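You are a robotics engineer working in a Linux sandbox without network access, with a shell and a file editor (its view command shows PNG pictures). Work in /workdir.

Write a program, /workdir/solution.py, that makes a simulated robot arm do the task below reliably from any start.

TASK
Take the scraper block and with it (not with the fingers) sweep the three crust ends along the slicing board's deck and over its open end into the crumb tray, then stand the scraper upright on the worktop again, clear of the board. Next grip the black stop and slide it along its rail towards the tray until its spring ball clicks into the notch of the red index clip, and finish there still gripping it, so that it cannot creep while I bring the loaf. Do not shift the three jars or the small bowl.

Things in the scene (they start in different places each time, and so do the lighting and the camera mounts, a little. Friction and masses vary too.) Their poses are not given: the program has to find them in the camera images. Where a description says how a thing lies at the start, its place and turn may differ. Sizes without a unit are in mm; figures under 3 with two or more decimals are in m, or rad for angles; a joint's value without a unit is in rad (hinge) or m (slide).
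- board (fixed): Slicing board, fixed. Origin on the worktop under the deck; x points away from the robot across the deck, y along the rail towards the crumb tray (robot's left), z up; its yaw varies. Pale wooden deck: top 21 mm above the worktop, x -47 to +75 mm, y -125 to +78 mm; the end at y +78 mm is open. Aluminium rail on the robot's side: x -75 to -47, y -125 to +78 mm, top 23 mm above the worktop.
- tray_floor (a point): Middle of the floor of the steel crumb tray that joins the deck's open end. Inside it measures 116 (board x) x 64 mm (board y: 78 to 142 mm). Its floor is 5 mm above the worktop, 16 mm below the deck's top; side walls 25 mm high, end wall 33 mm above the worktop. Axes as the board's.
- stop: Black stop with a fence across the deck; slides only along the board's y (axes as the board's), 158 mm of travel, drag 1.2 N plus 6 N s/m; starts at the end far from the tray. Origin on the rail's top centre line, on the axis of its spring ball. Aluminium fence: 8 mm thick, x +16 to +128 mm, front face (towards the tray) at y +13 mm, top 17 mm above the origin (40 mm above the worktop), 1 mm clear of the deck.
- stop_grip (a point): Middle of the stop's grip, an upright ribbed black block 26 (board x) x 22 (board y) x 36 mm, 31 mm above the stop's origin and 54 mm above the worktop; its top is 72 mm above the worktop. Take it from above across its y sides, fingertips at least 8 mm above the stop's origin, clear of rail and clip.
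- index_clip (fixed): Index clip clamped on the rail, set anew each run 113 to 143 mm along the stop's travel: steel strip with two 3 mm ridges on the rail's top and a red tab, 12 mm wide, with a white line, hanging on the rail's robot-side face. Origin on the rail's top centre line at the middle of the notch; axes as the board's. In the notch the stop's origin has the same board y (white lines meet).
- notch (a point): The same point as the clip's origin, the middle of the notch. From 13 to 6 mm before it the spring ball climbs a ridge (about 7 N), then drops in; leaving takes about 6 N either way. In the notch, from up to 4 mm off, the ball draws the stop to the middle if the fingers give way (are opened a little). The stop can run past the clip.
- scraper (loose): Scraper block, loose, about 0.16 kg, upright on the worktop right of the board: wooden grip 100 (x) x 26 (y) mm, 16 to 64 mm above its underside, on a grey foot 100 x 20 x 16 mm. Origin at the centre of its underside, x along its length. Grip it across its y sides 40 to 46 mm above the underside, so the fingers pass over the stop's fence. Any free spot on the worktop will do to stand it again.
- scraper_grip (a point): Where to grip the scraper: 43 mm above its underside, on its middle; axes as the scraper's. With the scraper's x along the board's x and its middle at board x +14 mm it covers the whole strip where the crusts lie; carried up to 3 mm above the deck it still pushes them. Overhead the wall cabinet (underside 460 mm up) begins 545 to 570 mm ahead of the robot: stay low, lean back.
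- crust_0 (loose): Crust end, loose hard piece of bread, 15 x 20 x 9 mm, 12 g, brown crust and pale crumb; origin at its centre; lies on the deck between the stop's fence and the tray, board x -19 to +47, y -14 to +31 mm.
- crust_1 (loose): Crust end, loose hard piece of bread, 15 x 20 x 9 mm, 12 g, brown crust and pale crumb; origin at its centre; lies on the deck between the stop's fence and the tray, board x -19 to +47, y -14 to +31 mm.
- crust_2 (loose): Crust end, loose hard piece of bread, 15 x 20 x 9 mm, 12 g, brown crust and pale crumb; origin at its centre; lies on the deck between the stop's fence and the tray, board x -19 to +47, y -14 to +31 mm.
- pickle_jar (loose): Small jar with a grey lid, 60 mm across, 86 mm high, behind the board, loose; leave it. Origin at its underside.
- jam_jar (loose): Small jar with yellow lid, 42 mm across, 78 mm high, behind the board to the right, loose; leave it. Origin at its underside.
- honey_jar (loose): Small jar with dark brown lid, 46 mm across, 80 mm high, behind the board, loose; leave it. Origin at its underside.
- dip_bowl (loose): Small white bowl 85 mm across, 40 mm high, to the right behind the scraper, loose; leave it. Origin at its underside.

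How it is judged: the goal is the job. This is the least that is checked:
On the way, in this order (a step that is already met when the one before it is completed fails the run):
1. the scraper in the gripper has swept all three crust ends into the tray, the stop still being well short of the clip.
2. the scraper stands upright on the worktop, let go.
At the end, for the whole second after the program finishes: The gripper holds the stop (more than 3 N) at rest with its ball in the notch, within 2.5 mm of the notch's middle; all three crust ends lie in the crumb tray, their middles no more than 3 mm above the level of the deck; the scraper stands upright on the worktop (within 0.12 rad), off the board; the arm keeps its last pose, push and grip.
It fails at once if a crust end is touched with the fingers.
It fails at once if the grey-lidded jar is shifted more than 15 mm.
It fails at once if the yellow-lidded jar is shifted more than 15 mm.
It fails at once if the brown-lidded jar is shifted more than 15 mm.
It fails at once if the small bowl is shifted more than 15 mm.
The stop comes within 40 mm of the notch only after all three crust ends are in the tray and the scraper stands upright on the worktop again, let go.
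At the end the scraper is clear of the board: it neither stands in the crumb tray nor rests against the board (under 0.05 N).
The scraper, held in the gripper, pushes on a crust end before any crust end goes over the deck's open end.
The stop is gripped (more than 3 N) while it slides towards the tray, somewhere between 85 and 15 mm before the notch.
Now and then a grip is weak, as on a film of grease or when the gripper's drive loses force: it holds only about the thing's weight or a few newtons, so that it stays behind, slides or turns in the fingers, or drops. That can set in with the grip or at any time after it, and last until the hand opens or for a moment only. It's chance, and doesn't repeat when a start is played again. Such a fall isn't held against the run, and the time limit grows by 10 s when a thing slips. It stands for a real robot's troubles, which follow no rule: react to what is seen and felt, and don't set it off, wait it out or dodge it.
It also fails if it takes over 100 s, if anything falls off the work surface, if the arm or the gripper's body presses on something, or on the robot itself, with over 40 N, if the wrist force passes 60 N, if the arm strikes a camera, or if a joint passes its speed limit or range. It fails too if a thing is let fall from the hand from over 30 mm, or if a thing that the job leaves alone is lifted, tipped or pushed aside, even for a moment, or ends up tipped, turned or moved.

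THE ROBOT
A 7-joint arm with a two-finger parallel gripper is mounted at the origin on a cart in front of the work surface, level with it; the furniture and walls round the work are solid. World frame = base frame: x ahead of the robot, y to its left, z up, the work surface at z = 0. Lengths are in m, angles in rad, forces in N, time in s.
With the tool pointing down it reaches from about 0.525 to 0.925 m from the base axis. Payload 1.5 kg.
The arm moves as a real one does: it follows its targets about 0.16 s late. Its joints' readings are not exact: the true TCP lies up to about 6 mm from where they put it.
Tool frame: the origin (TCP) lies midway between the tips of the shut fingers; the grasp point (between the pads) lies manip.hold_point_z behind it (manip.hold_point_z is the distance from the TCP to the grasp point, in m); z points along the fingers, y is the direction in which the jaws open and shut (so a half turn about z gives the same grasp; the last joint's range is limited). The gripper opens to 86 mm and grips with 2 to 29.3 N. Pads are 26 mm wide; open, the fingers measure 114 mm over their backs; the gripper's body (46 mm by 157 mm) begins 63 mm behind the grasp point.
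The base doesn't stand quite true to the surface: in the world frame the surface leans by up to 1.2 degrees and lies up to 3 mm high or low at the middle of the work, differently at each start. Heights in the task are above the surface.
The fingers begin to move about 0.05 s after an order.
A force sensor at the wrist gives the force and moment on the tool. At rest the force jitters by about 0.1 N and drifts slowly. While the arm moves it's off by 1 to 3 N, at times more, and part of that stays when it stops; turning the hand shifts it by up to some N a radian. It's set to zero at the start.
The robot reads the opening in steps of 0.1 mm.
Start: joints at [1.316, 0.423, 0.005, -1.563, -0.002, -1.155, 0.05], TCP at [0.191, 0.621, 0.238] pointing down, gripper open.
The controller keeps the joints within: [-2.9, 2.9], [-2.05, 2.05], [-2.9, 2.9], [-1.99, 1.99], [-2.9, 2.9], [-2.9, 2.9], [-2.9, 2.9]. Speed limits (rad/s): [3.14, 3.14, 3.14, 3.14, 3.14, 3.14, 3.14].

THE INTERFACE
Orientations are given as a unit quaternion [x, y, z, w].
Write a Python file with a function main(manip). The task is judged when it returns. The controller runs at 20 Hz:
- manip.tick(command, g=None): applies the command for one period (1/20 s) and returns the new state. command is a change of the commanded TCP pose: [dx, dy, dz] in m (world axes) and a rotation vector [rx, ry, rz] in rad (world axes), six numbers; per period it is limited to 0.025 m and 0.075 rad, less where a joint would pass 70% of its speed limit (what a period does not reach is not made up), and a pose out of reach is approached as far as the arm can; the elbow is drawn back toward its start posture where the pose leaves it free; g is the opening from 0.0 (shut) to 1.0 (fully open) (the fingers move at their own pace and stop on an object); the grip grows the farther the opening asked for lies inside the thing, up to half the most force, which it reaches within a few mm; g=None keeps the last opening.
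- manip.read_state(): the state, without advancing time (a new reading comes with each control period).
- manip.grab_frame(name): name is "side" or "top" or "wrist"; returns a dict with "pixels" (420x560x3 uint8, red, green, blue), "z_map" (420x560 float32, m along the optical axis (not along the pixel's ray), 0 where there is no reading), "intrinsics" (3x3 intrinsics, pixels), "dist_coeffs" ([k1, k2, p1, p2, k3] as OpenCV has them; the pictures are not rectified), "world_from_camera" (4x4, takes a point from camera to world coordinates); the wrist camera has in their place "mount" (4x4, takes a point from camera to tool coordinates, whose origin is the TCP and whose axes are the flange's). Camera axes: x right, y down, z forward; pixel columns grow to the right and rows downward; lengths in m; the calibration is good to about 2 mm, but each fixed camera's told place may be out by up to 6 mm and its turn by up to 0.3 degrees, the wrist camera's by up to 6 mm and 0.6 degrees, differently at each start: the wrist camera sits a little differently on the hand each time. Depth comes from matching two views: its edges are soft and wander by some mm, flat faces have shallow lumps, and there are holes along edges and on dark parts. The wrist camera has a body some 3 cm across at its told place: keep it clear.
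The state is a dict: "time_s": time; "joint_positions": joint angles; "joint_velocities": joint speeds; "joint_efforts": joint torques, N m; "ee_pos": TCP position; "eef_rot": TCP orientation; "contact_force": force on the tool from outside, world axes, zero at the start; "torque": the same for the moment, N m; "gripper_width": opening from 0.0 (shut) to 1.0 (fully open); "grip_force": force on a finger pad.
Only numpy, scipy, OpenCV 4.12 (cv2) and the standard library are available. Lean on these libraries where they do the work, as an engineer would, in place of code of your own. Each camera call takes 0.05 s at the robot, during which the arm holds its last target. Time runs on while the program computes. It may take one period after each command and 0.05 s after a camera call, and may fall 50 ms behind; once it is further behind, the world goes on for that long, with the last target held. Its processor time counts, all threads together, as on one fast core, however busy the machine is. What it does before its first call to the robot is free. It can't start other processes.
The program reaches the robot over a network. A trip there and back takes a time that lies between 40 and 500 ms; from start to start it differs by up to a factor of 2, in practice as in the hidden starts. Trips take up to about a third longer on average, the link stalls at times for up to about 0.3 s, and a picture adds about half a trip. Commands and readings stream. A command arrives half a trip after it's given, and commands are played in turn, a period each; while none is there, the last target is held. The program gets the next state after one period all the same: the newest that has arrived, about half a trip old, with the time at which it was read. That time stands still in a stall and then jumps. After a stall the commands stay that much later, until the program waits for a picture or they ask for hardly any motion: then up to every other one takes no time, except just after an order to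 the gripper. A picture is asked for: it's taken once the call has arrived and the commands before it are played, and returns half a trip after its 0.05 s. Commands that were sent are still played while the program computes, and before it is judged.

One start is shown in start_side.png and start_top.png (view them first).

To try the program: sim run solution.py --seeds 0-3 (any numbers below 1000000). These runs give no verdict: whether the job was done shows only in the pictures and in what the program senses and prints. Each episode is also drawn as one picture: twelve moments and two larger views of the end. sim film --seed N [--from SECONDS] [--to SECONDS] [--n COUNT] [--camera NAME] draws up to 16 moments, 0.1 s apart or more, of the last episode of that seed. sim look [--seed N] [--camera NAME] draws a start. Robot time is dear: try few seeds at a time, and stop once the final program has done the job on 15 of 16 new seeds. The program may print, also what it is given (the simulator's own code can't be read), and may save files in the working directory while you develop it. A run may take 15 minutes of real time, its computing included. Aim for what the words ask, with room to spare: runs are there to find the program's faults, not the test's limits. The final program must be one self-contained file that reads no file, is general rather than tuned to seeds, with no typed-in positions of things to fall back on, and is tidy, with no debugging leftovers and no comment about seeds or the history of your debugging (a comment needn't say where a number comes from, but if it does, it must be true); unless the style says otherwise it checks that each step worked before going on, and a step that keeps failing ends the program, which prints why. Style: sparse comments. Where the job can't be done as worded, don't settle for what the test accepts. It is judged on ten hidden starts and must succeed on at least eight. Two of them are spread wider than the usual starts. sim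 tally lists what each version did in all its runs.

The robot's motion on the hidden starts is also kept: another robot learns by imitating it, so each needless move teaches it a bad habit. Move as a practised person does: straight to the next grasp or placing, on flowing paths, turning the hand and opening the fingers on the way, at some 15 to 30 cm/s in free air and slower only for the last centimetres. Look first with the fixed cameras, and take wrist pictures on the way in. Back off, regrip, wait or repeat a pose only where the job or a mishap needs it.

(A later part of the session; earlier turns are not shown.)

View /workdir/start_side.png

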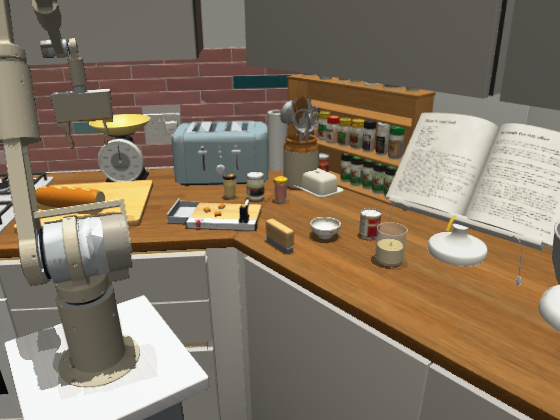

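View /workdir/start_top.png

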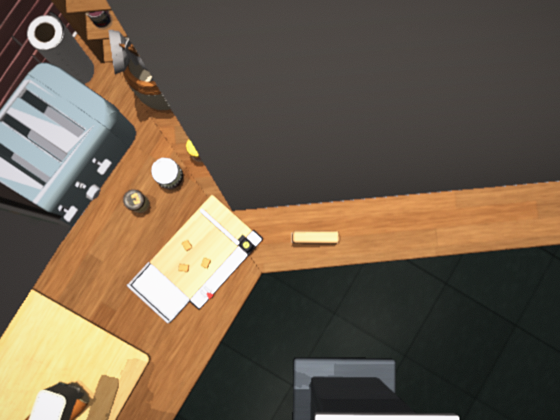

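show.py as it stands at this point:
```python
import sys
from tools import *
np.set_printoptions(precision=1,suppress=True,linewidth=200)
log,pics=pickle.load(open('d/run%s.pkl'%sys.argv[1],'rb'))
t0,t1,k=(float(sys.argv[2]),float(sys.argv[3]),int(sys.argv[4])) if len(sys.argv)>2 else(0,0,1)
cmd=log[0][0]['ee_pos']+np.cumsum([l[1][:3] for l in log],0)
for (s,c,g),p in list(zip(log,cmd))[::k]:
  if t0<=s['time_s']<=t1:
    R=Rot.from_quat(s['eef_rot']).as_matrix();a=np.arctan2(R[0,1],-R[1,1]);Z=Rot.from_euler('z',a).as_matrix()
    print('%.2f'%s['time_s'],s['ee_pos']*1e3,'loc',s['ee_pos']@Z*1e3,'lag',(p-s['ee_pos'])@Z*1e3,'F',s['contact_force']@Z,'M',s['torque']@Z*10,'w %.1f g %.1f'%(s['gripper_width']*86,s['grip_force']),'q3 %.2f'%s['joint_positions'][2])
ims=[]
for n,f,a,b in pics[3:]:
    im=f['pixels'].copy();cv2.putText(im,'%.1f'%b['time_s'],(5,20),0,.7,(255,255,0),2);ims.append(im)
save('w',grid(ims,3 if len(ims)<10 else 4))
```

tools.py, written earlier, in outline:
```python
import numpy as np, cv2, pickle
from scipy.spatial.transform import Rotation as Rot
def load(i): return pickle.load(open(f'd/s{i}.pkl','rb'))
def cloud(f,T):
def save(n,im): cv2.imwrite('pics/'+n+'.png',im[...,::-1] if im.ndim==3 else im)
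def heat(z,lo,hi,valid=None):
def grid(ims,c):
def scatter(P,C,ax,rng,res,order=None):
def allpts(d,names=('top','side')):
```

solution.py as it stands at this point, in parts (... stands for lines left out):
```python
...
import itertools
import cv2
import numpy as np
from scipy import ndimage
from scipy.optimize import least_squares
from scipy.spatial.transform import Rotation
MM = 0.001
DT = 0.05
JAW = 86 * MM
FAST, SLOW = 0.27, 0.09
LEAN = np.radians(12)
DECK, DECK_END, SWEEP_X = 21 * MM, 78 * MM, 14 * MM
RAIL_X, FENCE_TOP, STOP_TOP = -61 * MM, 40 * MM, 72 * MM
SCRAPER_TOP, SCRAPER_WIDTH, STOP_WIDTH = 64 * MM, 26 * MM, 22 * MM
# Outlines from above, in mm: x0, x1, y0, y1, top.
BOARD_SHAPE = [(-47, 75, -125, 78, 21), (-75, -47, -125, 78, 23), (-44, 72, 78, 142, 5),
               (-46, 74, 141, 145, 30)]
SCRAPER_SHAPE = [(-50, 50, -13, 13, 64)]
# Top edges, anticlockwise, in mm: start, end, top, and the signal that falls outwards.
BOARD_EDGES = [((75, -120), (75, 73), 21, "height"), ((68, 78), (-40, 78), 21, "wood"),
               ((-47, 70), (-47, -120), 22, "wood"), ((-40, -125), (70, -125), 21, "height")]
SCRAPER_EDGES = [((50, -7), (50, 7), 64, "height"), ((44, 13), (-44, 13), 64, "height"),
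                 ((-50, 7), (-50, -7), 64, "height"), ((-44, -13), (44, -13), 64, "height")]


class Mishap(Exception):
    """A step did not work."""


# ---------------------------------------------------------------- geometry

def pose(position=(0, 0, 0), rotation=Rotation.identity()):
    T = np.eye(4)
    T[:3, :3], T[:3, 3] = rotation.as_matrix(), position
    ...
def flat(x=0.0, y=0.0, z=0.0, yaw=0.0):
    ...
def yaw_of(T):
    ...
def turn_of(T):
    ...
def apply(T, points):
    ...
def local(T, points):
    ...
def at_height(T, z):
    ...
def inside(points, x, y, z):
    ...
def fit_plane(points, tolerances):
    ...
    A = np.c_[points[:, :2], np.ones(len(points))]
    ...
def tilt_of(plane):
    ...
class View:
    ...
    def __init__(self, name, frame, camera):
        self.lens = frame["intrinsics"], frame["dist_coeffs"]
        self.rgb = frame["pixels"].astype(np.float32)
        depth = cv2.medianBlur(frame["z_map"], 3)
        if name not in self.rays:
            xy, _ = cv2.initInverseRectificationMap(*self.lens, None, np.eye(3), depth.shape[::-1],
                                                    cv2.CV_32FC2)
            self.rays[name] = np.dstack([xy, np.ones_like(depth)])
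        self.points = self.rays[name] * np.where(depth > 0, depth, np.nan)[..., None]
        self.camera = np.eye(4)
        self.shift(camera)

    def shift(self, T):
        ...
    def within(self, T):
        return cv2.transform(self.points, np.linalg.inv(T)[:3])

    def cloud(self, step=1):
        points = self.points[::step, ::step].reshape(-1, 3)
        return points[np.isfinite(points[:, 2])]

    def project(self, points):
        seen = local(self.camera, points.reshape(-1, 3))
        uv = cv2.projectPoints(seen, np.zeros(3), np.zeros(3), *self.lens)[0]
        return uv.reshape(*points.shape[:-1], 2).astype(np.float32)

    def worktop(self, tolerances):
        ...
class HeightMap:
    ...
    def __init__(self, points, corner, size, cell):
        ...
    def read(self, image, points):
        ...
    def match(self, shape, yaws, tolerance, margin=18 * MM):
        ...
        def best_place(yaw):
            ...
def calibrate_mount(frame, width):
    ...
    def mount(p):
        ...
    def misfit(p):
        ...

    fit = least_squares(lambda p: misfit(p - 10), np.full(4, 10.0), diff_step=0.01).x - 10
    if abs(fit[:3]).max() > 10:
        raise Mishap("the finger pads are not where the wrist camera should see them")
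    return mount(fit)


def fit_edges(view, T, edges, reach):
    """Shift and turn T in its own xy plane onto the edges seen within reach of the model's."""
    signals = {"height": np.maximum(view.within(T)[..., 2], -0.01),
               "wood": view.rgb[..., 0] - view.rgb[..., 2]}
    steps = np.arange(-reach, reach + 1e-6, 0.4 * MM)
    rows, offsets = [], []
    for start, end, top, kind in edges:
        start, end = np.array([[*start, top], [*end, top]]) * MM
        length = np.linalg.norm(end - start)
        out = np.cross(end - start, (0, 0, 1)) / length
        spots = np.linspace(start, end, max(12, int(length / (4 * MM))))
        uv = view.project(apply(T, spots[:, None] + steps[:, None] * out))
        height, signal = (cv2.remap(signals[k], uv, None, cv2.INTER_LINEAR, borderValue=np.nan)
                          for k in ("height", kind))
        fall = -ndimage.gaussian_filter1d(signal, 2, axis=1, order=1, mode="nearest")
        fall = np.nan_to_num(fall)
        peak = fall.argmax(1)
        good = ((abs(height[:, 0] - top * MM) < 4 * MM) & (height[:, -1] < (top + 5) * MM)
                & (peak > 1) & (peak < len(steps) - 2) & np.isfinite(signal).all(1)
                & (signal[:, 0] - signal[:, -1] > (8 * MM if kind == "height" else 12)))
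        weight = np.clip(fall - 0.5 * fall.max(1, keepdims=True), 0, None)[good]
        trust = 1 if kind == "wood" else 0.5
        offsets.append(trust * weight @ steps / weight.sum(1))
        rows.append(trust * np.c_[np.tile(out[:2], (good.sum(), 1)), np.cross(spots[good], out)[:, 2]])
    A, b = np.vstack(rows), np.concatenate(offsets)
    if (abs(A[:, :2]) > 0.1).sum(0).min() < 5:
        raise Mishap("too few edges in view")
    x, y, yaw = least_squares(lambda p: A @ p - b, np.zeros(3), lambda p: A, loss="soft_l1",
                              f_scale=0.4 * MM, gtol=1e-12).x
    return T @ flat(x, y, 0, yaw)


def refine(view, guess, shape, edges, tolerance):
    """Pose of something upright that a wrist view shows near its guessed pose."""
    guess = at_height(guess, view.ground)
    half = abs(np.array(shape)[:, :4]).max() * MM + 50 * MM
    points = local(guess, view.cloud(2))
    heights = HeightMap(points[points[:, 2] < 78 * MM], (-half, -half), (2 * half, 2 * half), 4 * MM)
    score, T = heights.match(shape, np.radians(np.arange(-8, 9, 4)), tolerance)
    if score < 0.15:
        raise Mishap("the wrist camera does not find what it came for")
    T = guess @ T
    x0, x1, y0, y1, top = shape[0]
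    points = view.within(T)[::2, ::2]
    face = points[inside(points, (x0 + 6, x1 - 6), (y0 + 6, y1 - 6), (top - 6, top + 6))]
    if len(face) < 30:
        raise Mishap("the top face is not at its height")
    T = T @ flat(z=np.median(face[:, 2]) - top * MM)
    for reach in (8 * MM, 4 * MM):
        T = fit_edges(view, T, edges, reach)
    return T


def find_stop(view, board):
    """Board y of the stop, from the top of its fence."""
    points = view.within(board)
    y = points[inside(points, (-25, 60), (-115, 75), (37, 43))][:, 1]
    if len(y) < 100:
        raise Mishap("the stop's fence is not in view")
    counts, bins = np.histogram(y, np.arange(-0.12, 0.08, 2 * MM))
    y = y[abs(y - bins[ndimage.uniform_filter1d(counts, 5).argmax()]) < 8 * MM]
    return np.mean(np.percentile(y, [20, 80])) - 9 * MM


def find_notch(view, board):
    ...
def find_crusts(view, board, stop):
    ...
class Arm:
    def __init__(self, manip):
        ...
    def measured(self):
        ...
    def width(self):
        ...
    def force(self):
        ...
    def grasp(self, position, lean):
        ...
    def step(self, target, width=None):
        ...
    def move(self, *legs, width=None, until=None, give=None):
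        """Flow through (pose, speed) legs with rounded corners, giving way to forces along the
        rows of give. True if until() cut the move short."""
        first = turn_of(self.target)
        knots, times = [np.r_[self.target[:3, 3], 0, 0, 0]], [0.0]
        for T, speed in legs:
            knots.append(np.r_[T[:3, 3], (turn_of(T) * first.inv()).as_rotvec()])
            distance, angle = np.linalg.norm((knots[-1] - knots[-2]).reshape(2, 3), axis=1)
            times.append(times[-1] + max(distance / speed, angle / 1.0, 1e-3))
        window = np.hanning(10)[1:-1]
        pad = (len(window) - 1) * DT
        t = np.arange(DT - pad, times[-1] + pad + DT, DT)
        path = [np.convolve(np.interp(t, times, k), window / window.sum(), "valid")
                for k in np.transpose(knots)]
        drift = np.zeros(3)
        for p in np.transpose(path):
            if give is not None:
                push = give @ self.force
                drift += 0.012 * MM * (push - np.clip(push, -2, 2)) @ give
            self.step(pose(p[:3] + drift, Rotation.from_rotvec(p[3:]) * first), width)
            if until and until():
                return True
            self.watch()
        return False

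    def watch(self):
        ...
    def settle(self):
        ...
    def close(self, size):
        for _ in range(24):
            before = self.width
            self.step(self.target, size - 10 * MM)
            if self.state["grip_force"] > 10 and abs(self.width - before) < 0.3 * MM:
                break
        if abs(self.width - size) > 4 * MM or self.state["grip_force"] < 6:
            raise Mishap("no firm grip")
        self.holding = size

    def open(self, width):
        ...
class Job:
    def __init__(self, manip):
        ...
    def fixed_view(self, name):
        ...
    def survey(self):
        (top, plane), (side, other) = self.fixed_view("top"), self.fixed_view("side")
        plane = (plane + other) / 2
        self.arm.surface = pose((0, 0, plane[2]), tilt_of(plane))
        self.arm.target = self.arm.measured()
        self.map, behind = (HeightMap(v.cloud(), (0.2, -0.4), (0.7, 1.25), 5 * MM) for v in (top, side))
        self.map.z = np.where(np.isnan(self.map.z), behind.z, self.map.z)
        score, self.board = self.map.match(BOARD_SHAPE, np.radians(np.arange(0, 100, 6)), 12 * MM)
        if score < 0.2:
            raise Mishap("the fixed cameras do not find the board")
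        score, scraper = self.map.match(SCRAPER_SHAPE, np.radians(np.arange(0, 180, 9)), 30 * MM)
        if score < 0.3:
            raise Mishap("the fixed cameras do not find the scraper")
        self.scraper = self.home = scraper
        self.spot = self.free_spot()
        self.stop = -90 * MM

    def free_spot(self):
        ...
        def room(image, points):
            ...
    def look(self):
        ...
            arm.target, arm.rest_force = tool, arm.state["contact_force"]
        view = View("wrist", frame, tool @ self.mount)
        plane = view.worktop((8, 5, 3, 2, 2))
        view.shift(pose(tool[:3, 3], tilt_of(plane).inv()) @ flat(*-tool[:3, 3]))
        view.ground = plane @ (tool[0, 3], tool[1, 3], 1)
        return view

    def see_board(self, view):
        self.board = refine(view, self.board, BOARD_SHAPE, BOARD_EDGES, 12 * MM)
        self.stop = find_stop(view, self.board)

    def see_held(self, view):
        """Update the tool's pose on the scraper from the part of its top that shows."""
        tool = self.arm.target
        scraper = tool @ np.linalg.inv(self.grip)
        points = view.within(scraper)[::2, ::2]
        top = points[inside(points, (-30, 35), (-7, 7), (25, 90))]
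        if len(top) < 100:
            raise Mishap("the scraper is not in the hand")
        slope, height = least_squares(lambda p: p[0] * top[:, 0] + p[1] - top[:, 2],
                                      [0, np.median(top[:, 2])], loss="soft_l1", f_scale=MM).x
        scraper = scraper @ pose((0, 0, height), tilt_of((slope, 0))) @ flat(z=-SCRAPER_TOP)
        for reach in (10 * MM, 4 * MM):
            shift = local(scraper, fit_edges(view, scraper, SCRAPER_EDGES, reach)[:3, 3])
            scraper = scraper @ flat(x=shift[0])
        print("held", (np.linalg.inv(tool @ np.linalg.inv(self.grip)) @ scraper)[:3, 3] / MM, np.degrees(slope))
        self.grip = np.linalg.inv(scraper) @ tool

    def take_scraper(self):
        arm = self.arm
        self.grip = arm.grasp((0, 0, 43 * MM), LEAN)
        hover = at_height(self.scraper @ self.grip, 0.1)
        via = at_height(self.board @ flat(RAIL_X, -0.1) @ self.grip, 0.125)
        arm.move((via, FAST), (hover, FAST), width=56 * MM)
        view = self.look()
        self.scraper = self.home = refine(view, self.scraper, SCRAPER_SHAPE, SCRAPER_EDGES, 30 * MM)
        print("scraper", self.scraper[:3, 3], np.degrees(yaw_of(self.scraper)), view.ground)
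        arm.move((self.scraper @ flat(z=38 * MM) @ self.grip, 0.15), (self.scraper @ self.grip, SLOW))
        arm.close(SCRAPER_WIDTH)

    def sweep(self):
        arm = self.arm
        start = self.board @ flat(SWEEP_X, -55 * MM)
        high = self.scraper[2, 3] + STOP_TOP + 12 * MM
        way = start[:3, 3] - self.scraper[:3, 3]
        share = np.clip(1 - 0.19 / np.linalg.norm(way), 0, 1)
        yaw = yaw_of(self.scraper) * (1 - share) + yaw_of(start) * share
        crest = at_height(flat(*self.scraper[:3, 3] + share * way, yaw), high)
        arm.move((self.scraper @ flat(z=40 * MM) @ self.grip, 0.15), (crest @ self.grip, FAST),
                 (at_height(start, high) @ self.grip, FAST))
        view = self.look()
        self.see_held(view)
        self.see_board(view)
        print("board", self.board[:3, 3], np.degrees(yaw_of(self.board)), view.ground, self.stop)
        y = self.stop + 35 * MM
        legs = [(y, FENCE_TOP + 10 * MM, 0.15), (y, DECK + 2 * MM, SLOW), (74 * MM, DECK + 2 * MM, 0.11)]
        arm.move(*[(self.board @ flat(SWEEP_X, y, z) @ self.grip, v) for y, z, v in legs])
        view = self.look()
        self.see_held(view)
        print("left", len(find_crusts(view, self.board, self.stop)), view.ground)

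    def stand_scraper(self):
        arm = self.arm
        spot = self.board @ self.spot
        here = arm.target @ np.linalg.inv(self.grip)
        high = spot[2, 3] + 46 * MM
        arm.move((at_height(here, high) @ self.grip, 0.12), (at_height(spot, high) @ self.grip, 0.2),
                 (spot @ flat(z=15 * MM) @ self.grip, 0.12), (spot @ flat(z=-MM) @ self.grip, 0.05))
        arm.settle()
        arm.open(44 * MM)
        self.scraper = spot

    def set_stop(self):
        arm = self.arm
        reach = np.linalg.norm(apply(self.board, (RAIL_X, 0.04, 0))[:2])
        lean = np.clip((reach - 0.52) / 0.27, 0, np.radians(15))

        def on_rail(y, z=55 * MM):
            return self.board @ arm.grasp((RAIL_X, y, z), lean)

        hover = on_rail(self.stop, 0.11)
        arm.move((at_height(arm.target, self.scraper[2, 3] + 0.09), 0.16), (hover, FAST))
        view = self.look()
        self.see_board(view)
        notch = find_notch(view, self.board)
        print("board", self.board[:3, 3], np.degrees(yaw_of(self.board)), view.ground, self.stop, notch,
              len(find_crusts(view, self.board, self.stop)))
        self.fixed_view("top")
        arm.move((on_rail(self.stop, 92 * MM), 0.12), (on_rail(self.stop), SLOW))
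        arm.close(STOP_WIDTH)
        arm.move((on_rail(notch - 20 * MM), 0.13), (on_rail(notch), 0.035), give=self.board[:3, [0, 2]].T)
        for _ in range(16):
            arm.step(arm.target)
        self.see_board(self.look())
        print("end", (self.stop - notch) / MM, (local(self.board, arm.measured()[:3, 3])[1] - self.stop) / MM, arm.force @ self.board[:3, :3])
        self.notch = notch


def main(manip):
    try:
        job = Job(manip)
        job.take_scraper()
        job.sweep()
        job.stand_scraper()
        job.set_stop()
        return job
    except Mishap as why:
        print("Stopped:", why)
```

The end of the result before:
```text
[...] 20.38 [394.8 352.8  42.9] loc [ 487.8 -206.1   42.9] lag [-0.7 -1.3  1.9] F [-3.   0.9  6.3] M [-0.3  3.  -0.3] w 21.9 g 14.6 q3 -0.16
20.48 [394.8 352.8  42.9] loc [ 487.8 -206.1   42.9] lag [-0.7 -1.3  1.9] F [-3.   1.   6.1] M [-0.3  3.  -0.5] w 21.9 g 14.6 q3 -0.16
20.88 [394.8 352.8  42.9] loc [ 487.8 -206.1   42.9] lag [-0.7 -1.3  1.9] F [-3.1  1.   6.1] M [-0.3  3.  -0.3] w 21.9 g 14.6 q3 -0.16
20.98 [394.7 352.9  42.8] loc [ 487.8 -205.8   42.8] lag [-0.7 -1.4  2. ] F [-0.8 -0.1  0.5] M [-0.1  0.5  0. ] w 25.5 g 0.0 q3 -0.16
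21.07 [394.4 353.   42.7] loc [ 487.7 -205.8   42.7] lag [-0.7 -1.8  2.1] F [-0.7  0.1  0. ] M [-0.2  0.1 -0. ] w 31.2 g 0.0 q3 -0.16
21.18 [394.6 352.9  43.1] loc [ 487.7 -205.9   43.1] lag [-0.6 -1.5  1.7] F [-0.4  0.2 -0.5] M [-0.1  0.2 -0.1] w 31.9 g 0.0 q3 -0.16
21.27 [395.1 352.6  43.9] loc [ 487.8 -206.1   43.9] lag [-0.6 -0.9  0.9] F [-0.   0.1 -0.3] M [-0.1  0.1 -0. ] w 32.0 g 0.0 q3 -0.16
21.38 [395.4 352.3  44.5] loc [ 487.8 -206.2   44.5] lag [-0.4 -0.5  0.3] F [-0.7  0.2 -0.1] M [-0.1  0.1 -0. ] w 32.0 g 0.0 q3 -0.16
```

```bash
cd /workdir; python3 show.py 0 6 9 2 | cut -c1-200; cat > replay.py <<'E'
import sys,pickle,traceback,numpy as np
import solution as S
np.set_printoptions(precision=4,suppress=True,linewidth=200)
class M:
    hold_point_z=.0115
    def __init__(s,n):
        s.log,s.pics=pickle.load(open(f'd/run{n}.pkl','rb'));s.i=s.k=0;s.s=s.pics[0][2]
    def read_state(s):return s.s
    def tick(s,*a):
        if s.i<len(s.log) and(s.k>=len(s.pics) or s.log[s.i][0]['time_s']<=s.pics[s.k][2]['time_s']): s.s=s.log[s.i][0];s.i+=1
        return s.s
    def grab_frame(s,n):
        while s.pics[s.k][0]!=n:s.k+=1
        _,f,a,s.s=s.pics[s.k];s.k+=1
        while s.i<len(s.log) and s.log[s.i][0]['time_s']<=a['time_s']:s.i+=1
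        return f
E
python3 - <<'E'
from replay import *
from tools import heat,save
import cv2
m=M(0);j=S.Job(m);j.take_scraper()
try:j.sweep()
except Exception:
    traceback.print_exc(limit=-3)
    tb=sys.exc_info()[2]
    while tb.tb_next:tb=tb.tb_next
    L=tb.tb_frame.f_locals;print([len(r) for r in L['rows']],L['reach'])
    v=L['view'];h=L['signals']['height'];im=heat(np.nan_to_num(h),0,.08,np.isfinite(h))
    save('m',cv2.resize(np.hstack([im[120:330,180:380],v.rgb[120:330,180:380].astype(np.uint8)]),None,fx=3.5,fy=3.5,interpolation=0))
    print((h[170:205,280]*1e3).round(1))
E
```

View /workdir/pics/m.png

```text
6.05 [521.4  15.8  27.1] loc [  99.4 -512.1   27.1] lag [-0.1  0.3 -0.8] F [0.1 0.6 1.2] M [0.1 0.8 0. ] w 25.9 g 14.6 q3 -0.20
6.15 [521.4  15.8  27.1] loc [  99.4 -512.1   27.1] lag [-0.1  0.3  0.3] F [0.1 0.5 1.2] M [0.3 0.9 0. ] w 25.9 g 14.6 q3 -0.20
6.24 [521.4  15.9  27.1] loc [  99.4 -512.1   27.1] lag [-0.1  0.2  6.1] F [0.3 0.7 1.2] M [ 0.4  0.8 -0.1] w 25.9 g 14.6 q3 -0.20
6.35 [521.3  15.8  27.1] loc [  99.3 -512.    27.1] lag [-0.   0.1 18. ] F [ 0.1  0.4 -0.2] M [-0.1  1.2 -0.1] w 25.9 g 14.6 q3 -0.20
6.46 [519.1  15.8  29. ] loc [  99.1 -509.8   29. ] lag [ 4.3 -1.7 29.7] F [-0.2  0.6 -2. ] M [0.2 1.6 0.1] w 25.9 g 14.6 q3 -0.20
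6.55 [517.2  15.8  36.7] loc [  99.4 -507.8   36.7] lag [18.4 -1.9 32.4] F [-1.6  2.  -1.8] M [0.4 1.8 0.1] w 25.9 g 14.6 q3 -0.21
6.66 [518.   18.5  51.1] loc [ 105.9 -507.4   51.1] lag [38.6  1.4 25.5] F [-0.6 -1.4 -0.8] M [0.2 2.2 0.1] w 25.9 g 14.6 q3 -0.22
6.76 [520.1  28.6  63.5] loc [ 125.2 -505.6   63.5] lag [54.1  6.  19.7] F [-1.6  0.3  0. ] M [ 0.1  2.3 -0.1] w 25.9 g 14.6 q3 -0.23
6.85 [521.2  45.8  71.8] loc [ 154.8 -499.8   71.8] lag [62.7  9.  18. ] F [-0.8 -1.7  1.2] M [-0.  2.  0.] w 25.9 g 14.6 q3 -0.24
6.95 [521.5  70.2  78.9] loc [ 194.2 -489.1   78.9] lag [64.3 10.6 17.3] F [-0.3  0.7  0.2] M [0.2 1.8 0.1] w 25.9 g 14.6 q3 -0.25
7.05 [522.5  96.1  85.5] loc [ 236.3 -475.9   85.5] lag [64.2 12.7 17.3] F [-1.2 -0.3  0.4] M [0.1 1.6 0. ] w 25.9 g 14.6 q3 -0.25
7.15 [523.7 122.2  92. ] loc [ 278.6 -459.9   92. ] lag [64.  15.1 16.6] F [ 2.  -0.7  1.7] M [0.  1.5 0. ] w 25.9 g 14.6 q3 -0.26
7.25 [524.9 148.2  98.4] loc [ 320.3 -441.4   98.4] lag [63.9 17.6 13.7] F [ 0.8  0.8 -2. ] M [ 0.   1.6 -0. ] w 25.9 g 14.6 q3 -0.27
7.34 [526.  172.1 104. ] loc [ 357.8 -422.3  104. ] lag [65.9 20.8  9.4] F [ 0.1 -3.1 -0.4] M [-0.1  1.7 -0.1] w 25.9 g 14.6 q3 -0.28
7.44 [527.7 198.7 110.6] loc [ 398.3 -399.1  110.6] lag [65.3 23.8  3.1] F [ 1.7  1.6 -1. ] M [-0.2  1.5 -0.1] w 25.9 g 14.6 q3 -0.29
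7.56 [529.6 229.9 115.1] loc [ 444.4 -368.6  115.1] lag [60.1 25.4 -0.9] F [ 1.2 -1.1 -1.3] M [-0.3  1.5 -0.1] w 25.9 g 14.6 q3 -0.30
7.66 [530.6 256.7 116.1] loc [ 482.1 -339.2  116.1] lag [59.3 27.7 -1.6] F [-1.2 -0.3 -0.9] M [-0.3  1.6 -0.2] w 25.9 g 14.6 q3 -0.31
7.75 [531.6 281.3 116.5] loc [ 515.3 -310.2  116.5] lag [60.3 30.7 -1.6] F [-0.3  0.6  0.3] M [-0.4  1.6 -0.1] w 25.9 g 14.6 q3 -0.31
7.86 [532.9 310.4 116.9] loc [ 552.7 -273.6  116.9] lag [54.4 30.4 -1.7] F [ 1.3 -2.   1.1] M [-0.4  1.6 -0.2] w 25.9 g 14.6 q3 -0.32
7.96 [534.5 337.2 117.3] loc [ 585.4 -238.1  117.3] lag [42.4 25.9 -1.9] F [ 1.1 -0.8 -1. ] M [-0.3  1.4 -0.1] w 25.9 g 14.6 q3 -0.33
8.05 [535.6 360.2 117.7] loc [ 611.2 -207.2  117.7] lag [26.  16.4 -2.2] F [ 1.  -0.2 -2. ] M [-0.2  1.1 -0.1] w 25.9 g 14.6 q3 -0.34
8.16 [536.2 379.6 117.9] loc [ 631.8 -180.2  117.9] lag [10.3  5.5 -2.4] F [ 0.3 -0.1 -0.7] M [ 0.3  0.7 -0. ] w 25.9 g 14.6 q3 -0.34
8.25 [538.  385.  118.5] loc [ 639.7 -168.8  118.5] lag [ 4.9  3.5 -3. ] F [ 0.5 -2.  -0.6] M [-0.3  1.1 -0.1] w 25.9 g 14.6 q3 -0.34
8.36 [538.2 387.6 118.3] loc [ 642.7 -163.7  118.3] lag [ 2.8  2.1 -2.8] F [-0.5 -2.2 -0.4] M [-0.5  1.3 -0.2] w 25.9 g 14.6 q3 -0.33
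8.45 [537.3 389.4 117.1] loc [ 643.4 -162.2  117.1] lag [ 1.9  0.2 -1.6] F [-0.1 -1.2 -0.6] M [-0.4  1.6 -0.2] w 25.9 g 14.6 q3 -0.32
8.56 [537.7 390.4 115.8] loc [ 644.5 -162.   115.8] lag [ 0.9 -0.1 -0.4] F [ 0.4 -1.9 -0.7] M [-0.5  1.3 -0.3] w 25.9 g 14.6 q3 -0.31
8.66 [538.4 390.7 114.8] loc [ 645.2 -162.1  114.8] lag [0.2 0.2 0.7] F [ 0.  -2.2 -1.1] M [-0.5  1.4 -0.2] w 25.9 g 14.6 q3 -0.30
scraper [ 0.5203  0.0135 -0.003 ] 80.68839523856096 -0.0030452529201073133
[4, 7, 0, 8] 0.004
[-10.  -10.  -10.  -10.  -10.  -10.  -10.  -10.  -10.  -10.  -10.  -10.  -10.  -10.  -10.  -10.  -10.  -10.  -10.  -10.  -10.   13.7  17.6  17.7  24.2  29.1  33.6  38.8  43.5  47.1  51.3  55.8  57.6
  59.2  60.3]
Traceback (most recent call last):
  File "/workdir/solution.py", line 501, in sweep
    self.see_held(view)
    ~~~~~~~~~~~~~^^^^^^
  File "/workdir/solution.py", line 473, in see_held
    shift = local(scraper, fit_edges(view, scraper, SCRAPER_EDGES, reach)[:3, 3])
                           ~~~~~~~~~^^^^^^^^^^^^^^^^^^^^^^^^^^^^^^^^^^^^^
  File "/workdir/solution.py", line 231, in fit_edges
    raise Mishap("too few edges in view")
solution.Mishap: too few edges in view
```

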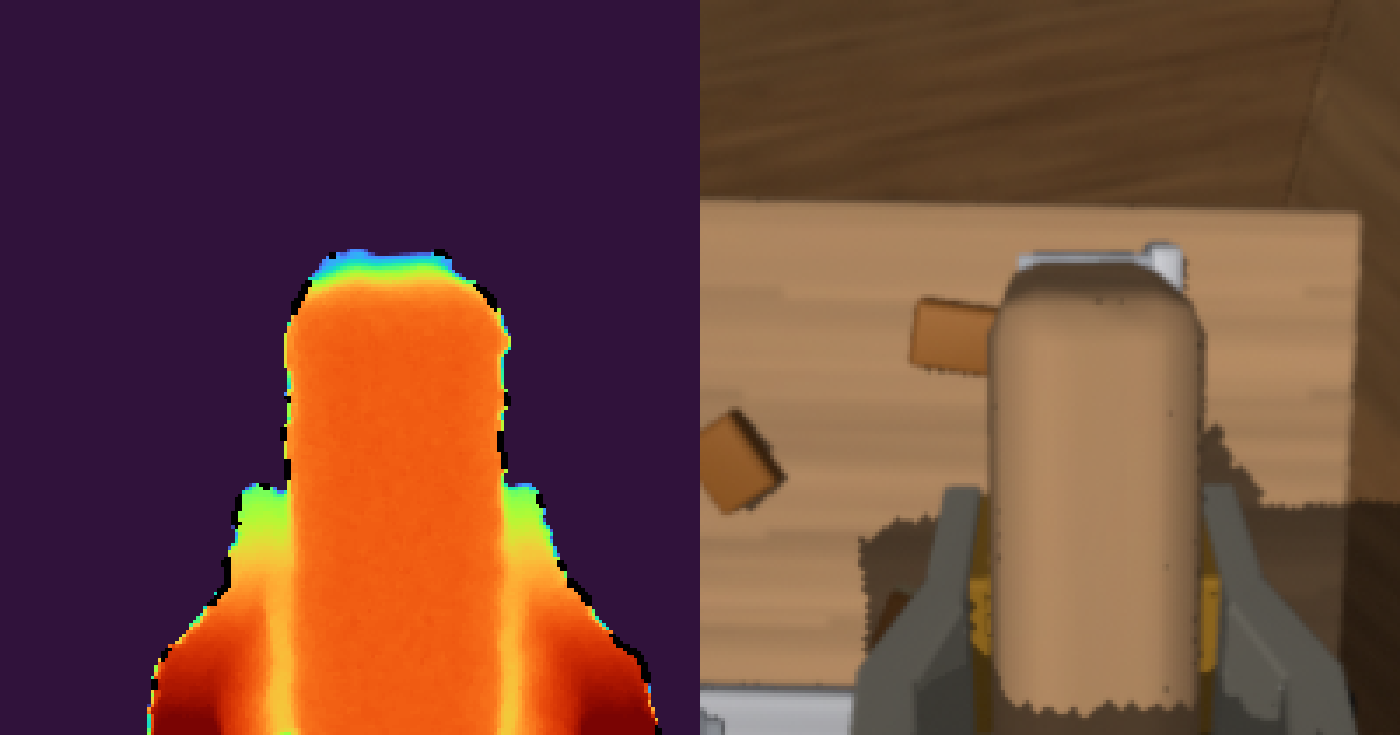

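```bash
cd /workdir; cat > t1.py <<'E'
from replay import *
from tools import *
import time
from scipy.optimize import least_squares
def dist(p,r):
    def box(c,h,r):
        q=abs(p-c)-h+r;return np.linalg.norm(np.maximum(q,0),axis=1)+np.minimum(q.max(1),0)-r
    return np.minimum(box((0,0,40),(50,13,24),r),box((0,0,8),(50,10,8),0))
ims=[]
for n in(0,1):
  m=M(n);j=S.Job(m);v=j.look();T=S.refine(v,j.scraper,S.SCRAPER_SHAPE,S.SCRAPER_EDGES,.03);g=j.arm.grasp((0,0,.043),S.LEAN)
  v2=j.look();T2=j.arm.measured()@np.linalg.inv(g)
  for v,T,yl in((v,T,22),(v2,T2,11.5)):
    P=v.within(T)*1e3;z=np.nan_to_num(P[...,2],nan=-99);k=np.ones((3,3))
    steep=cv2.dilate(z,k)-cv2.erode(z,k)
    ok=S.inside(P/1e3,(-65,65),(-yl,yl),(8,70))
    C=heat(steep[ok][:,None],0,8)[:,0]
    a=scatter(P[ok]/1e3,C,([1,0,0],[0,0,1]),((-.07,.07),(.03,.07)),.00015);b=scatter(P[ok]/1e3,C,([0,1,0],[0,0,1]),((-.03,.03),(.03,.07)),.00015)
    ims.append(np.hstack([a,b]))
    for lim in(3,5,99):
     p=P[ok&(steep<lim)][::5]
     for r in(4,6):
      t=time.process_time()
      f=least_squares(lambda x:np.r_[dist(Rot.from_rotvec(x[3:]/50).apply(p-(0,0,60),inverse=True)+(0,0,60)-x[:3],r),.05*x],np.zeros(6),loss='cauchy',f_scale=1,xtol=1e-3,ftol=1e-4)
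      print(n,yl,lim,r,len(p),f.x[:3].round(2),np.degrees(f.x[3:]/50).round(2),np.median(abs(f.fun)).round(3),f.fun.std().round(2),round(time.process_time()-t,3))
save('m',np.vstack(ims))
E
python3 t1.py
```

View /workdir/pics/m.png

```text
0 22 3 4 896 [-3.49  0.24 -0.15] [-0.05 -0.02 -2.87] 0.266 0.49 0.007
0 22 3 6 896 [-2.31  0.14 -0.11] [-0.13 -0.05  0.12] 0.224 0.33 0.005
0 22 5 4 922 [-3.34 -2.08 -0.12] [ 1.99 -0.04  0.71] 0.268 0.48 0.007
0 22 5 6 922 [-2.31 -0.06 -0.11] [ 0.07 -0.07  0.32] 0.227 0.34 0.005
0 22 99 4 1133 [-2.64  1.1  -0.2 ] [-1.74 -0.06  0.13] 0.388 1.53 0.009
0 22 99 6 1133 [-2.19  0.25 -0.13] [-0.7  -0.1   0.39] 0.277 1.48 0.005
0 11.5 3 4 2042 [-4.66 -2.09  0.77] [ 2.14 -0.35 -0.29] 0.261 0.44 0.054
0 11.5 3 6 2042 [-3.9  -0.35  0.78] [ 0.53 -0.39 -0.33] 0.216 0.31 0.017
0 11.5 5 4 2065 [-4.55 -2.05  0.77] [ 2.13 -0.33 -0.26] 0.262 0.44 0.023
0 11.5 5 6 2065 [-3.84 -0.44  0.79] [ 0.74 -0.38 -0.47] 0.212 0.31 0.022
0 11.5 99 4 2161 [-3.9  -2.03  0.76] [ 2.1  -0.31 -0.35] 0.276 0.49 0.017
0 11.5 99 6 2161 [-3.6  -0.45  0.78] [ 0.73 -0.35 -0.47] 0.218 0.36 0.017
1 22 3 4 884 [ 0.88 -2.27 -0.14] [ 2.25  0.09 -0.24] 0.277 0.52 0.006
1 22 3 6 884 [-3.17 -0.42 -0.13] [ 0.73 -0.02 -0.03] 0.245 0.36 0.006
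1 22 5 4 908 [ 0.76  2.15 -0.16] [-2.27  0.11  0.13] 0.281 0.6 0.005
1 22 5 6 908 [-3.21  0.05 -0.15] [-0.18 -0.02 -0.1 ] 0.255 0.37 0.005
1 22 99 4 1111 [-3.47 -1.48 -0.21] [ 2.15 -0.   -0.01] 0.383 1.4 0.007
1 22 99 6 1111 [-3.12 -0.26 -0.15] [ 0.41 -0.04 -0.05] 0.294 1.38 0.005
1 11.5 3 4 2029 [-3.25  1.92 -0.1 ] [-1.99 -0.62 -0.14] 0.277 0.45 0.012
1 11.5 3 6 2029 [-2.44 -0.08 -0.08] [ 0.18 -0.67 -0.1 ] 0.213 0.31 0.015
1 11.5 5 4 2048 [-3.15  1.9  -0.11] [-1.97 -0.63 -0.14] 0.27 0.47 0.017
1 11.5 5 6 2048 [-2.42 -0.13 -0.08] [ 0.21 -0.66 -0.02] 0.209 0.31 0.015
1 11.5 99 4 2130 [-2.54  1.88 -0.11] [-1.98 -0.58 -0.07] 0.297 0.52 0.016
1 11.5 99 6 2130 [-2.23 -0.16 -0.08] [ 0.34 -0.63 -0.02] 0.217 0.37 0.017
```

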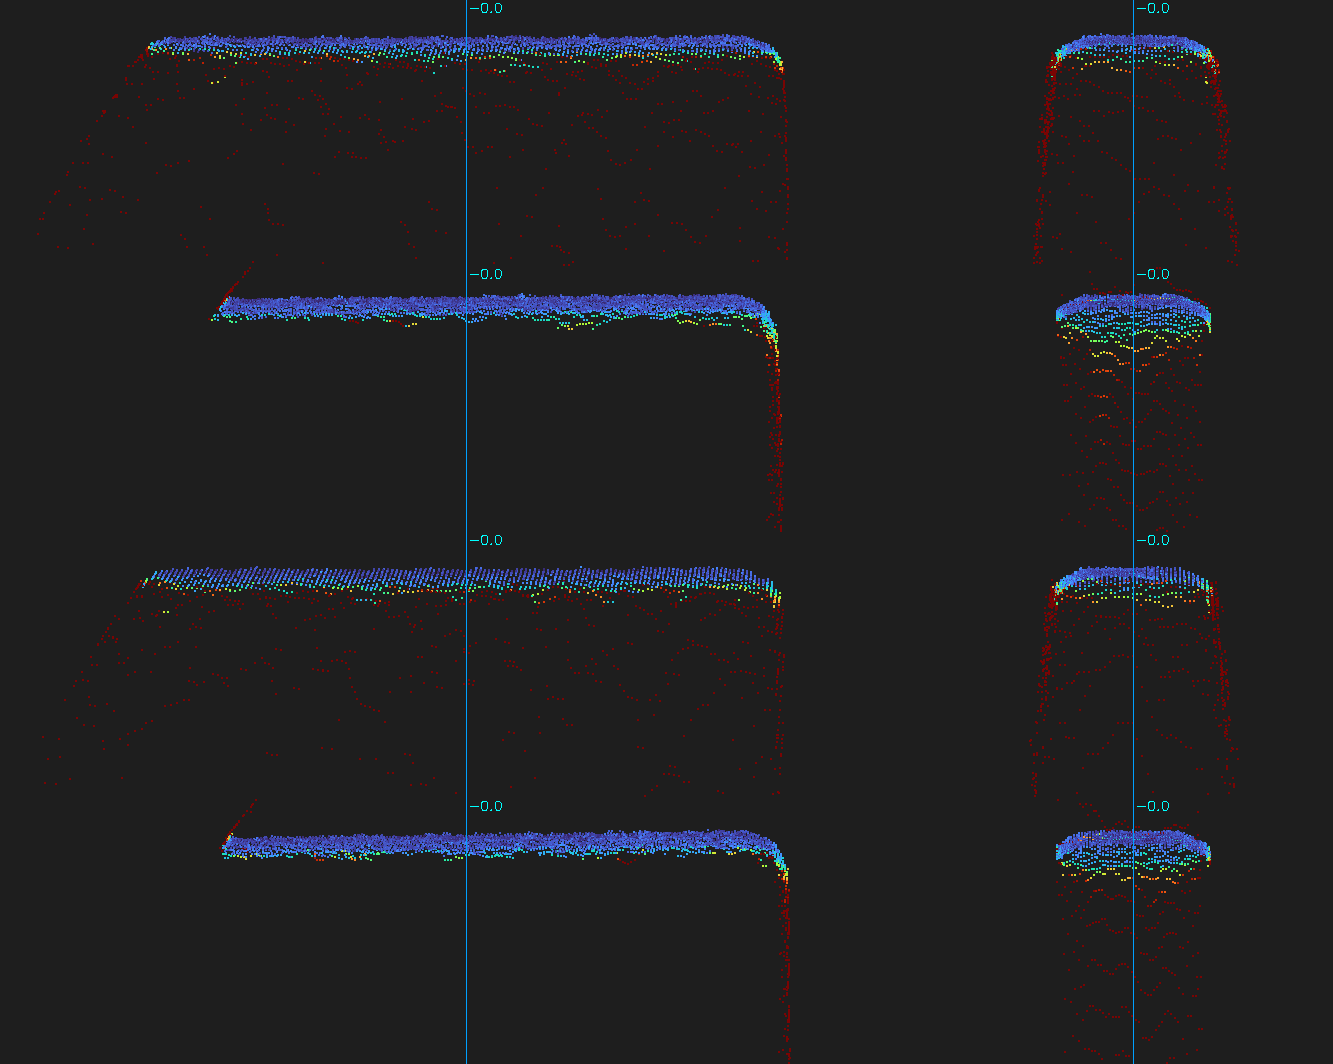

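```bash
cd /workdir; python3 - <<'E'
s=open('solution.py').read()
a=s.index("SCRAPER_EDGES = ");b=s.index("\n\nclass Mishap")
s=s[:a]+s[b:]
a=s.index("def refine(");b=s.index("def find_stop(")
s=s[:a]+'''def find_board(view, guess):
    guess = at_height(guess, view.ground)
    points = local(guess, view.cloud(2))
    heights = HeightMap(points[points[:, 2] < 50 * MM], (-0.13, -0.18), (0.26, 0.38), 4 * MM)
    score, shift = heights.match(BOARD_SHAPE, np.radians(np.arange(-8, 9, 4)), 12 * MM)
    board = guess @ shift
    points = view.within(board)[::2, ::2]
    deck = points[inside(points, (-40, 68), (-118, 72), (15, 26))]
    if score < 0.1 or len(deck) < 300:
        raise Mishap("the wrist camera does not find the board")
    board = board @ flat(z=np.median(deck[:, 2]) - DECK)
    for reach in (8 * MM, 4 * MM):
        board = fit_edges(view, board, reach)
    return board


def scraper_distance(points):
    """Signed distance from the scraper's surface: a rounded wooden grip on a plain foot."""
    distances = []
    for height, half, radius in ((40, (48, 13, 24), 7), (10, (50, 10, 10), 0)):
        q = abs(points / MM - (0, 0, height)) - half + radius
        distances.append(np.linalg.norm(np.maximum(q, 0), axis=1) + np.minimum(q.max(1), 0) - radius)
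    return np.min(distances, 0) * MM


def fit_scraper(points, guess, free):
    """Fit the free ones of x, y, z, roll, pitch, yaw. Also gives the share of points that agree."""
    points = local(guess, points[::max(1, len(points) // 500)])
    pivot = points.mean(0)

    def shift(values):
        p = np.zeros(6)
        p[free] = values
        return pose(pivot + p[:3] * MM, Rotation.from_rotvec(p[3:] / 50)) @ flat(*-pivot)

    fit = least_squares(lambda v: np.r_[scraper_distance(local(shift(v), points)) / MM, 0.05 * v],
                        np.zeros(len(free)), loss="soft_l1", xtol=1e-3, ftol=1e-4, max_nfev=25)
    return guess @ shift(fit.x), np.mean(abs(fit.fun[:len(points)]) < 1.5)


def loose_things(view, tool, board, stop):
    """Pixel masks of the surfaces that stand clear of the worktop and the board."""
    points = view.within(board)
    floor = np.zeros(points.shape[:2], np.float32)
    y = stop / MM
    for x0, x1, y0, y1, top in BOARD_SHAPE + [(-75, 68, y - 13, y + 13, 30), (-76, -46, y - 13, y + 13, 72)]:
        under = inside(points, (x0 - 3, x1 + 3), (y0 - 3, y1 + 3), (-99, 999))
        floor[under] = np.maximum(floor[under], top * MM)
    clear = (points[..., 2] > floor + 13 * MM) & view.smooth() & (view.within(tool)[..., 2] > 4 * MM)
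    count, labels, stats, _ = cv2.connectedComponentsWithStats(np.uint8(clear), connectivity=4)
    return [labels == i for i in range(1, count) if stats[i, cv2.CC_STAT_AREA] > 600]


def find_scraper(view, masks, near):
    """Pose of the scraper, standing, leaning or lying, among the masked things."""
    red, blue = view.rgb[..., 0], view.rgb[..., 2]
    for mask in sorted(masks, key=lambda m: np.linalg.norm(view.points[m].mean(0) - near)):
        points, wood = view.points[mask], red[mask] > 1.2 * blue[mask]
        centre = points.mean(0)
        axes = np.linalg.eigh(np.cov(points.T))[1]
        length, breadth = np.ptp(points @ axes[:, [2, 1]], axis=0)
        if wood.mean() < 0.5 or not 70 * MM < length < 120 * MM or breadth > 80 * MM:
            continue
        x = axes[:, 2] * np.sign(axes[:2, 2] @ (0.3, 1))
        y = np.cross((0, 0, 1), x) / np.hypot(*x[:2])
        level = pose(centre, Rotation.from_matrix(np.c_[x, y, np.cross(x, y)]))
        top = np.percentile(local(level, points)[:, 2], 90)
        guess = level @ flat(z=top - SCRAPER_TOP)
        if breadth < 32 * MM and abs(x[2]) < 0.04:
            scraper, agree = fit_scraper(points, flat(*guess[:3, 3], yaw_of(guess)), [0, 1, 2, 5])
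        else:
            scraper, agree = fit_scraper(points, guess, list(range(6)))
        print("scraper", scraper[:3, 3], turn_of(scraper).as_euler("ZYX", degrees=True), agree, length, breadth)
        if agree > 0.85:
            return scraper
    raise Mishap("the wrist camera does not find the scraper")


'''+s[b:]
s=s.replace("def fit_edges(view, T, edges, reach):","def fit_edges(view, T, reach):").replace("for start, end, top, kind in edges:","for start, end, top, kind in BOARD_EDGES:")
s=s.replace('''    def project(self''','''    def smooth(self):
        """Mask of the pixels away from steps in depth, whose points are not to be trusted."""
        step = cv2.morphologyEx(self.depth, cv2.MORPH_GRADIENT, np.ones((3, 3)))
        return (step < 4 * MM) & (self.depth > 0)

    def project(self''').replace('depth = cv2.medianBlur(frame["z_map"], 3)','self.depth = depth = cv2.medianBlur(frame["z_map"], 3)')
s=s.replace("0.012 * MM * (push","0.025 * MM * (push")
a=s.index("    def see_board(self");
s=s[:a]+'''    def see_board(self, view):
        self.board = find_board(view, self.board)
        self.stop = find_stop(view, self.board)

    def see_held(self, view):
        """Update the tool's pose on the scraper. True if the scraper has slipped."""
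        tool = self.arm.measured()
        expected = tool @ np.linalg.inv(self.grip)
        points = view.points[view.smooth() & inside(view.within(tool), (-15, 75), (-11, 11), (-62, 35))]
        points = points[points[:, 2] > self.board[2, 3] + 45 * MM]
        if len(points) < 500:
            raise Mishap("the scraper is not in the hand")
        seen = local(expected, points)
        slope, height = np.polyfit(seen[:, 0], seen[:, 2], 1)
        guess = expected @ pose((0, 0, height), tilt_of((slope, 0))) @ flat(z=-SCRAPER_TOP)
        scraper, agree = fit_scraper(points, guess, [0, 2, 4])
        if agree < 0.7:
            raise Mishap("the scraper's pose in the hand is unclear")
        slip = np.linalg.inv(expected) @ scraper
        print("held", slip[:3, 3] / MM, np.degrees(turn_of(slip).magnitude()), agree)
        self.grip = np.linalg.inv(scraper) @ tool
        return abs(slip[2, 3]) > 3 * MM or turn_of(slip).magnitude() > np.radians(3)

    def carry(self, *legs, **options):
        """Move the scraper through (pose, speed) legs."""
        return self.arm.move(*[(T @ self.grip, speed) for T, speed in legs], **options)

    def held(self):
        return self.arm.target @ np.linalg.inv(self.grip)

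    def take_scraper(self):
        arm = self.arm
        self.grip = arm.grasp((0, 0, 43 * MM), LEAN)
        hover = at_height(self.scraper @ self.grip, max(0.1, self.scraper[2, 3] + 0.1))
        legs = [(hover, FAST)]
        if arm.target[2, 3] > 0.15:
            legs.insert(0, (at_height(self.board @ flat(RAIL_X, self.stop) @ self.grip, 0.125), FAST))
        arm.move(*legs, width=56 * MM)
        view = self.look()
        things = loose_things(view, arm.target, at_height(self.board, view.ground), self.stop)
        self.scraper = find_scraper(view, things, self.scraper[:3, 3])
        self.carry((self.scraper @ flat(z=38 * MM), 0.15), (self.scraper, SLOW))
        arm.close(SCRAPER_WIDTH)

    def set_down(self, place, *legs):
        """Lower the scraper on to place and let go."""
        arm = self.arm
        self.carry(*legs, (place @ flat(z=12 * MM), 0.12), (place @ flat(z=-MM), 0.05),
                   until=lambda: arm.force[2] > 7)
        arm.settle()
        self.scraper = self.held()
        arm.open(44 * MM)

    def regrip(self, place):
        print("The scraper slipped: gripping it anew.")
        self.set_down(place)
        self.grip = self.arm.grasp((0, 0, 43 * MM), LEAN)
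        self.carry((place, SLOW))
        self.arm.close(SCRAPER_WIDTH)

    def sweep(self):
        arm = self.arm
        start = self.board @ flat(SWEEP_X, self.stop + 35 * MM)
        high = self.board[2, 3] + STOP_TOP + 12 * MM
        way = start[:3, 3] - self.scraper[:3, 3]
        share = np.clip(1 - 0.19 / np.linalg.norm(way), 0, 1)
        yaw = yaw_of(self.scraper) * (1 - share) + yaw_of(start) * share
        crest = at_height(flat(*self.scraper[:3, 3] + share * way, yaw), high)
        self.carry((flat(z=40 * MM) @ self.scraper, 0.15), (crest, FAST), (at_height(start, high), FAST))
        view = self.look()
        slipped = self.see_held(view)
        self.see_board(view)
        print("board", self.board[:3, 3], np.degrees(yaw_of(self.board)), view.ground, self.stop)
        start, end = (self.board @ flat(SWEEP_X, y, DECK) for y in (self.stop + 35 * MM, 73 * MM))
        legs = [(start @ flat(z=28 * MM), 0.15)]
        if slipped or not arm.firm:
            self.carry(*legs)
            self.regrip(start)
            legs = []
        skim = flat(z=2.5 * MM)
        self.carry(*legs, (start @ skim, SLOW), (end @ skim, 0.11), (end @ flat(y=2 * MM, z=25 * MM), SLOW))
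        view = self.look()
        slipped = self.see_held(view)
        print("left", len(find_crusts(view, self.board, self.stop)), view.ground)
        if slipped or not arm.firm:
            self.regrip(end)

    def stand_scraper(self):
        spot = self.board @ self.spot
        high = spot[2, 3] + 46 * MM
        self.set_down(spot, (at_height(self.held(), high), 0.12), (at_height(spot, high), 0.2))

    def set_stop(self):
        arm = self.arm
        reach = np.linalg.norm(apply(self.board, (RAIL_X, 0.04, 0))[:2])
        lean = np.clip((reach - 0.52) / 0.27, 0, np.radians(15))

        def on_rail(y, z=55 * MM):
            return self.board @ arm.grasp((RAIL_X, y, z), lean)

        hover = on_rail(self.stop, 0.11)
        arm.move((at_height(arm.target, self.scraper[2, 3] + 0.09), 0.16), (hover, FAST))
        view = self.look()
        self.see_board(view)
        notch = find_notch(view, self.board)
        print("board", self.board[:3, 3], np.degrees(yaw_of(self.board)), view.ground, self.stop, notch,
              len(find_crusts(view, self.board, self.stop)))
        self.fixed_view("top")
        arm.move((on_rail(self.stop, 92 * MM), 0.12), (on_rail(self.stop), SLOW))
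        arm.close(STOP_WIDTH)
        arm.move((on_rail(notch - 20 * MM), 0.13), (on_rail(notch), 0.035), give=self.board[:3, [0, 2]].T)
        for _ in range(4):
            arm.step(arm.target)
        self.see_board(self.look())
        print("end", (self.stop - notch) / MM, (local(self.board, arm.measured()[:3, 3])[1] - self.stop) / MM, arm.force @ self.board[:3, :3])


def main(manip):
    try:
        job = Job(manip)
        job.take_scraper()
        job.sweep()
        job.stand_scraper()
        job.set_stop()
        return job
    except Mishap as why:
        print("Stopped:", why)
        job.look()
        for _ in range(10): job.arm.step(job.arm.target)
        job.fixed_view("side")
'''
s=s.replace('''    @property
    def force''','''    @property
    def firm(self):
        return self.state["grip_force"] > 8

    @property
    def force''').replace('or self.state["grip_force"] < 6:','or not self.firm:')
s=s.replace("self.scraper = self.home = scraper","self.scraper = self.home = scraper")
open('solution.py','w').write(s)
E
python3 - <<'E'
from replay import *
import time
t=time.process_time();S.main(M(1));print(time.process_time()-t)
E
```

```text
scraper [ 0.516  -0.0186 -0.0027] [95.4785  0.      0.    ] 1.0 0.0955848512460336 0.023770461474082294
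held [0.865  0.     0.0133] 0.7068348855670815 1.0
board [ 0.4475  0.3953 -0.0039] 64.30449022645357 -0.0038454627081476542 -0.08902985417842865
held [-0.1105 -0.      0.0706] 0.11053993745940063 1.0
left 0 -0.003856967118300916
board [ 0.4469  0.3963 -0.0033] 64.65024530106868 -0.0032342555430181245 -0.08914660477638245 0.028356795766854778 0
end -0.4295848547463607 0.40840719362411626 [-2.9602  0.7561  6.1618]
0.6835096399999999
```

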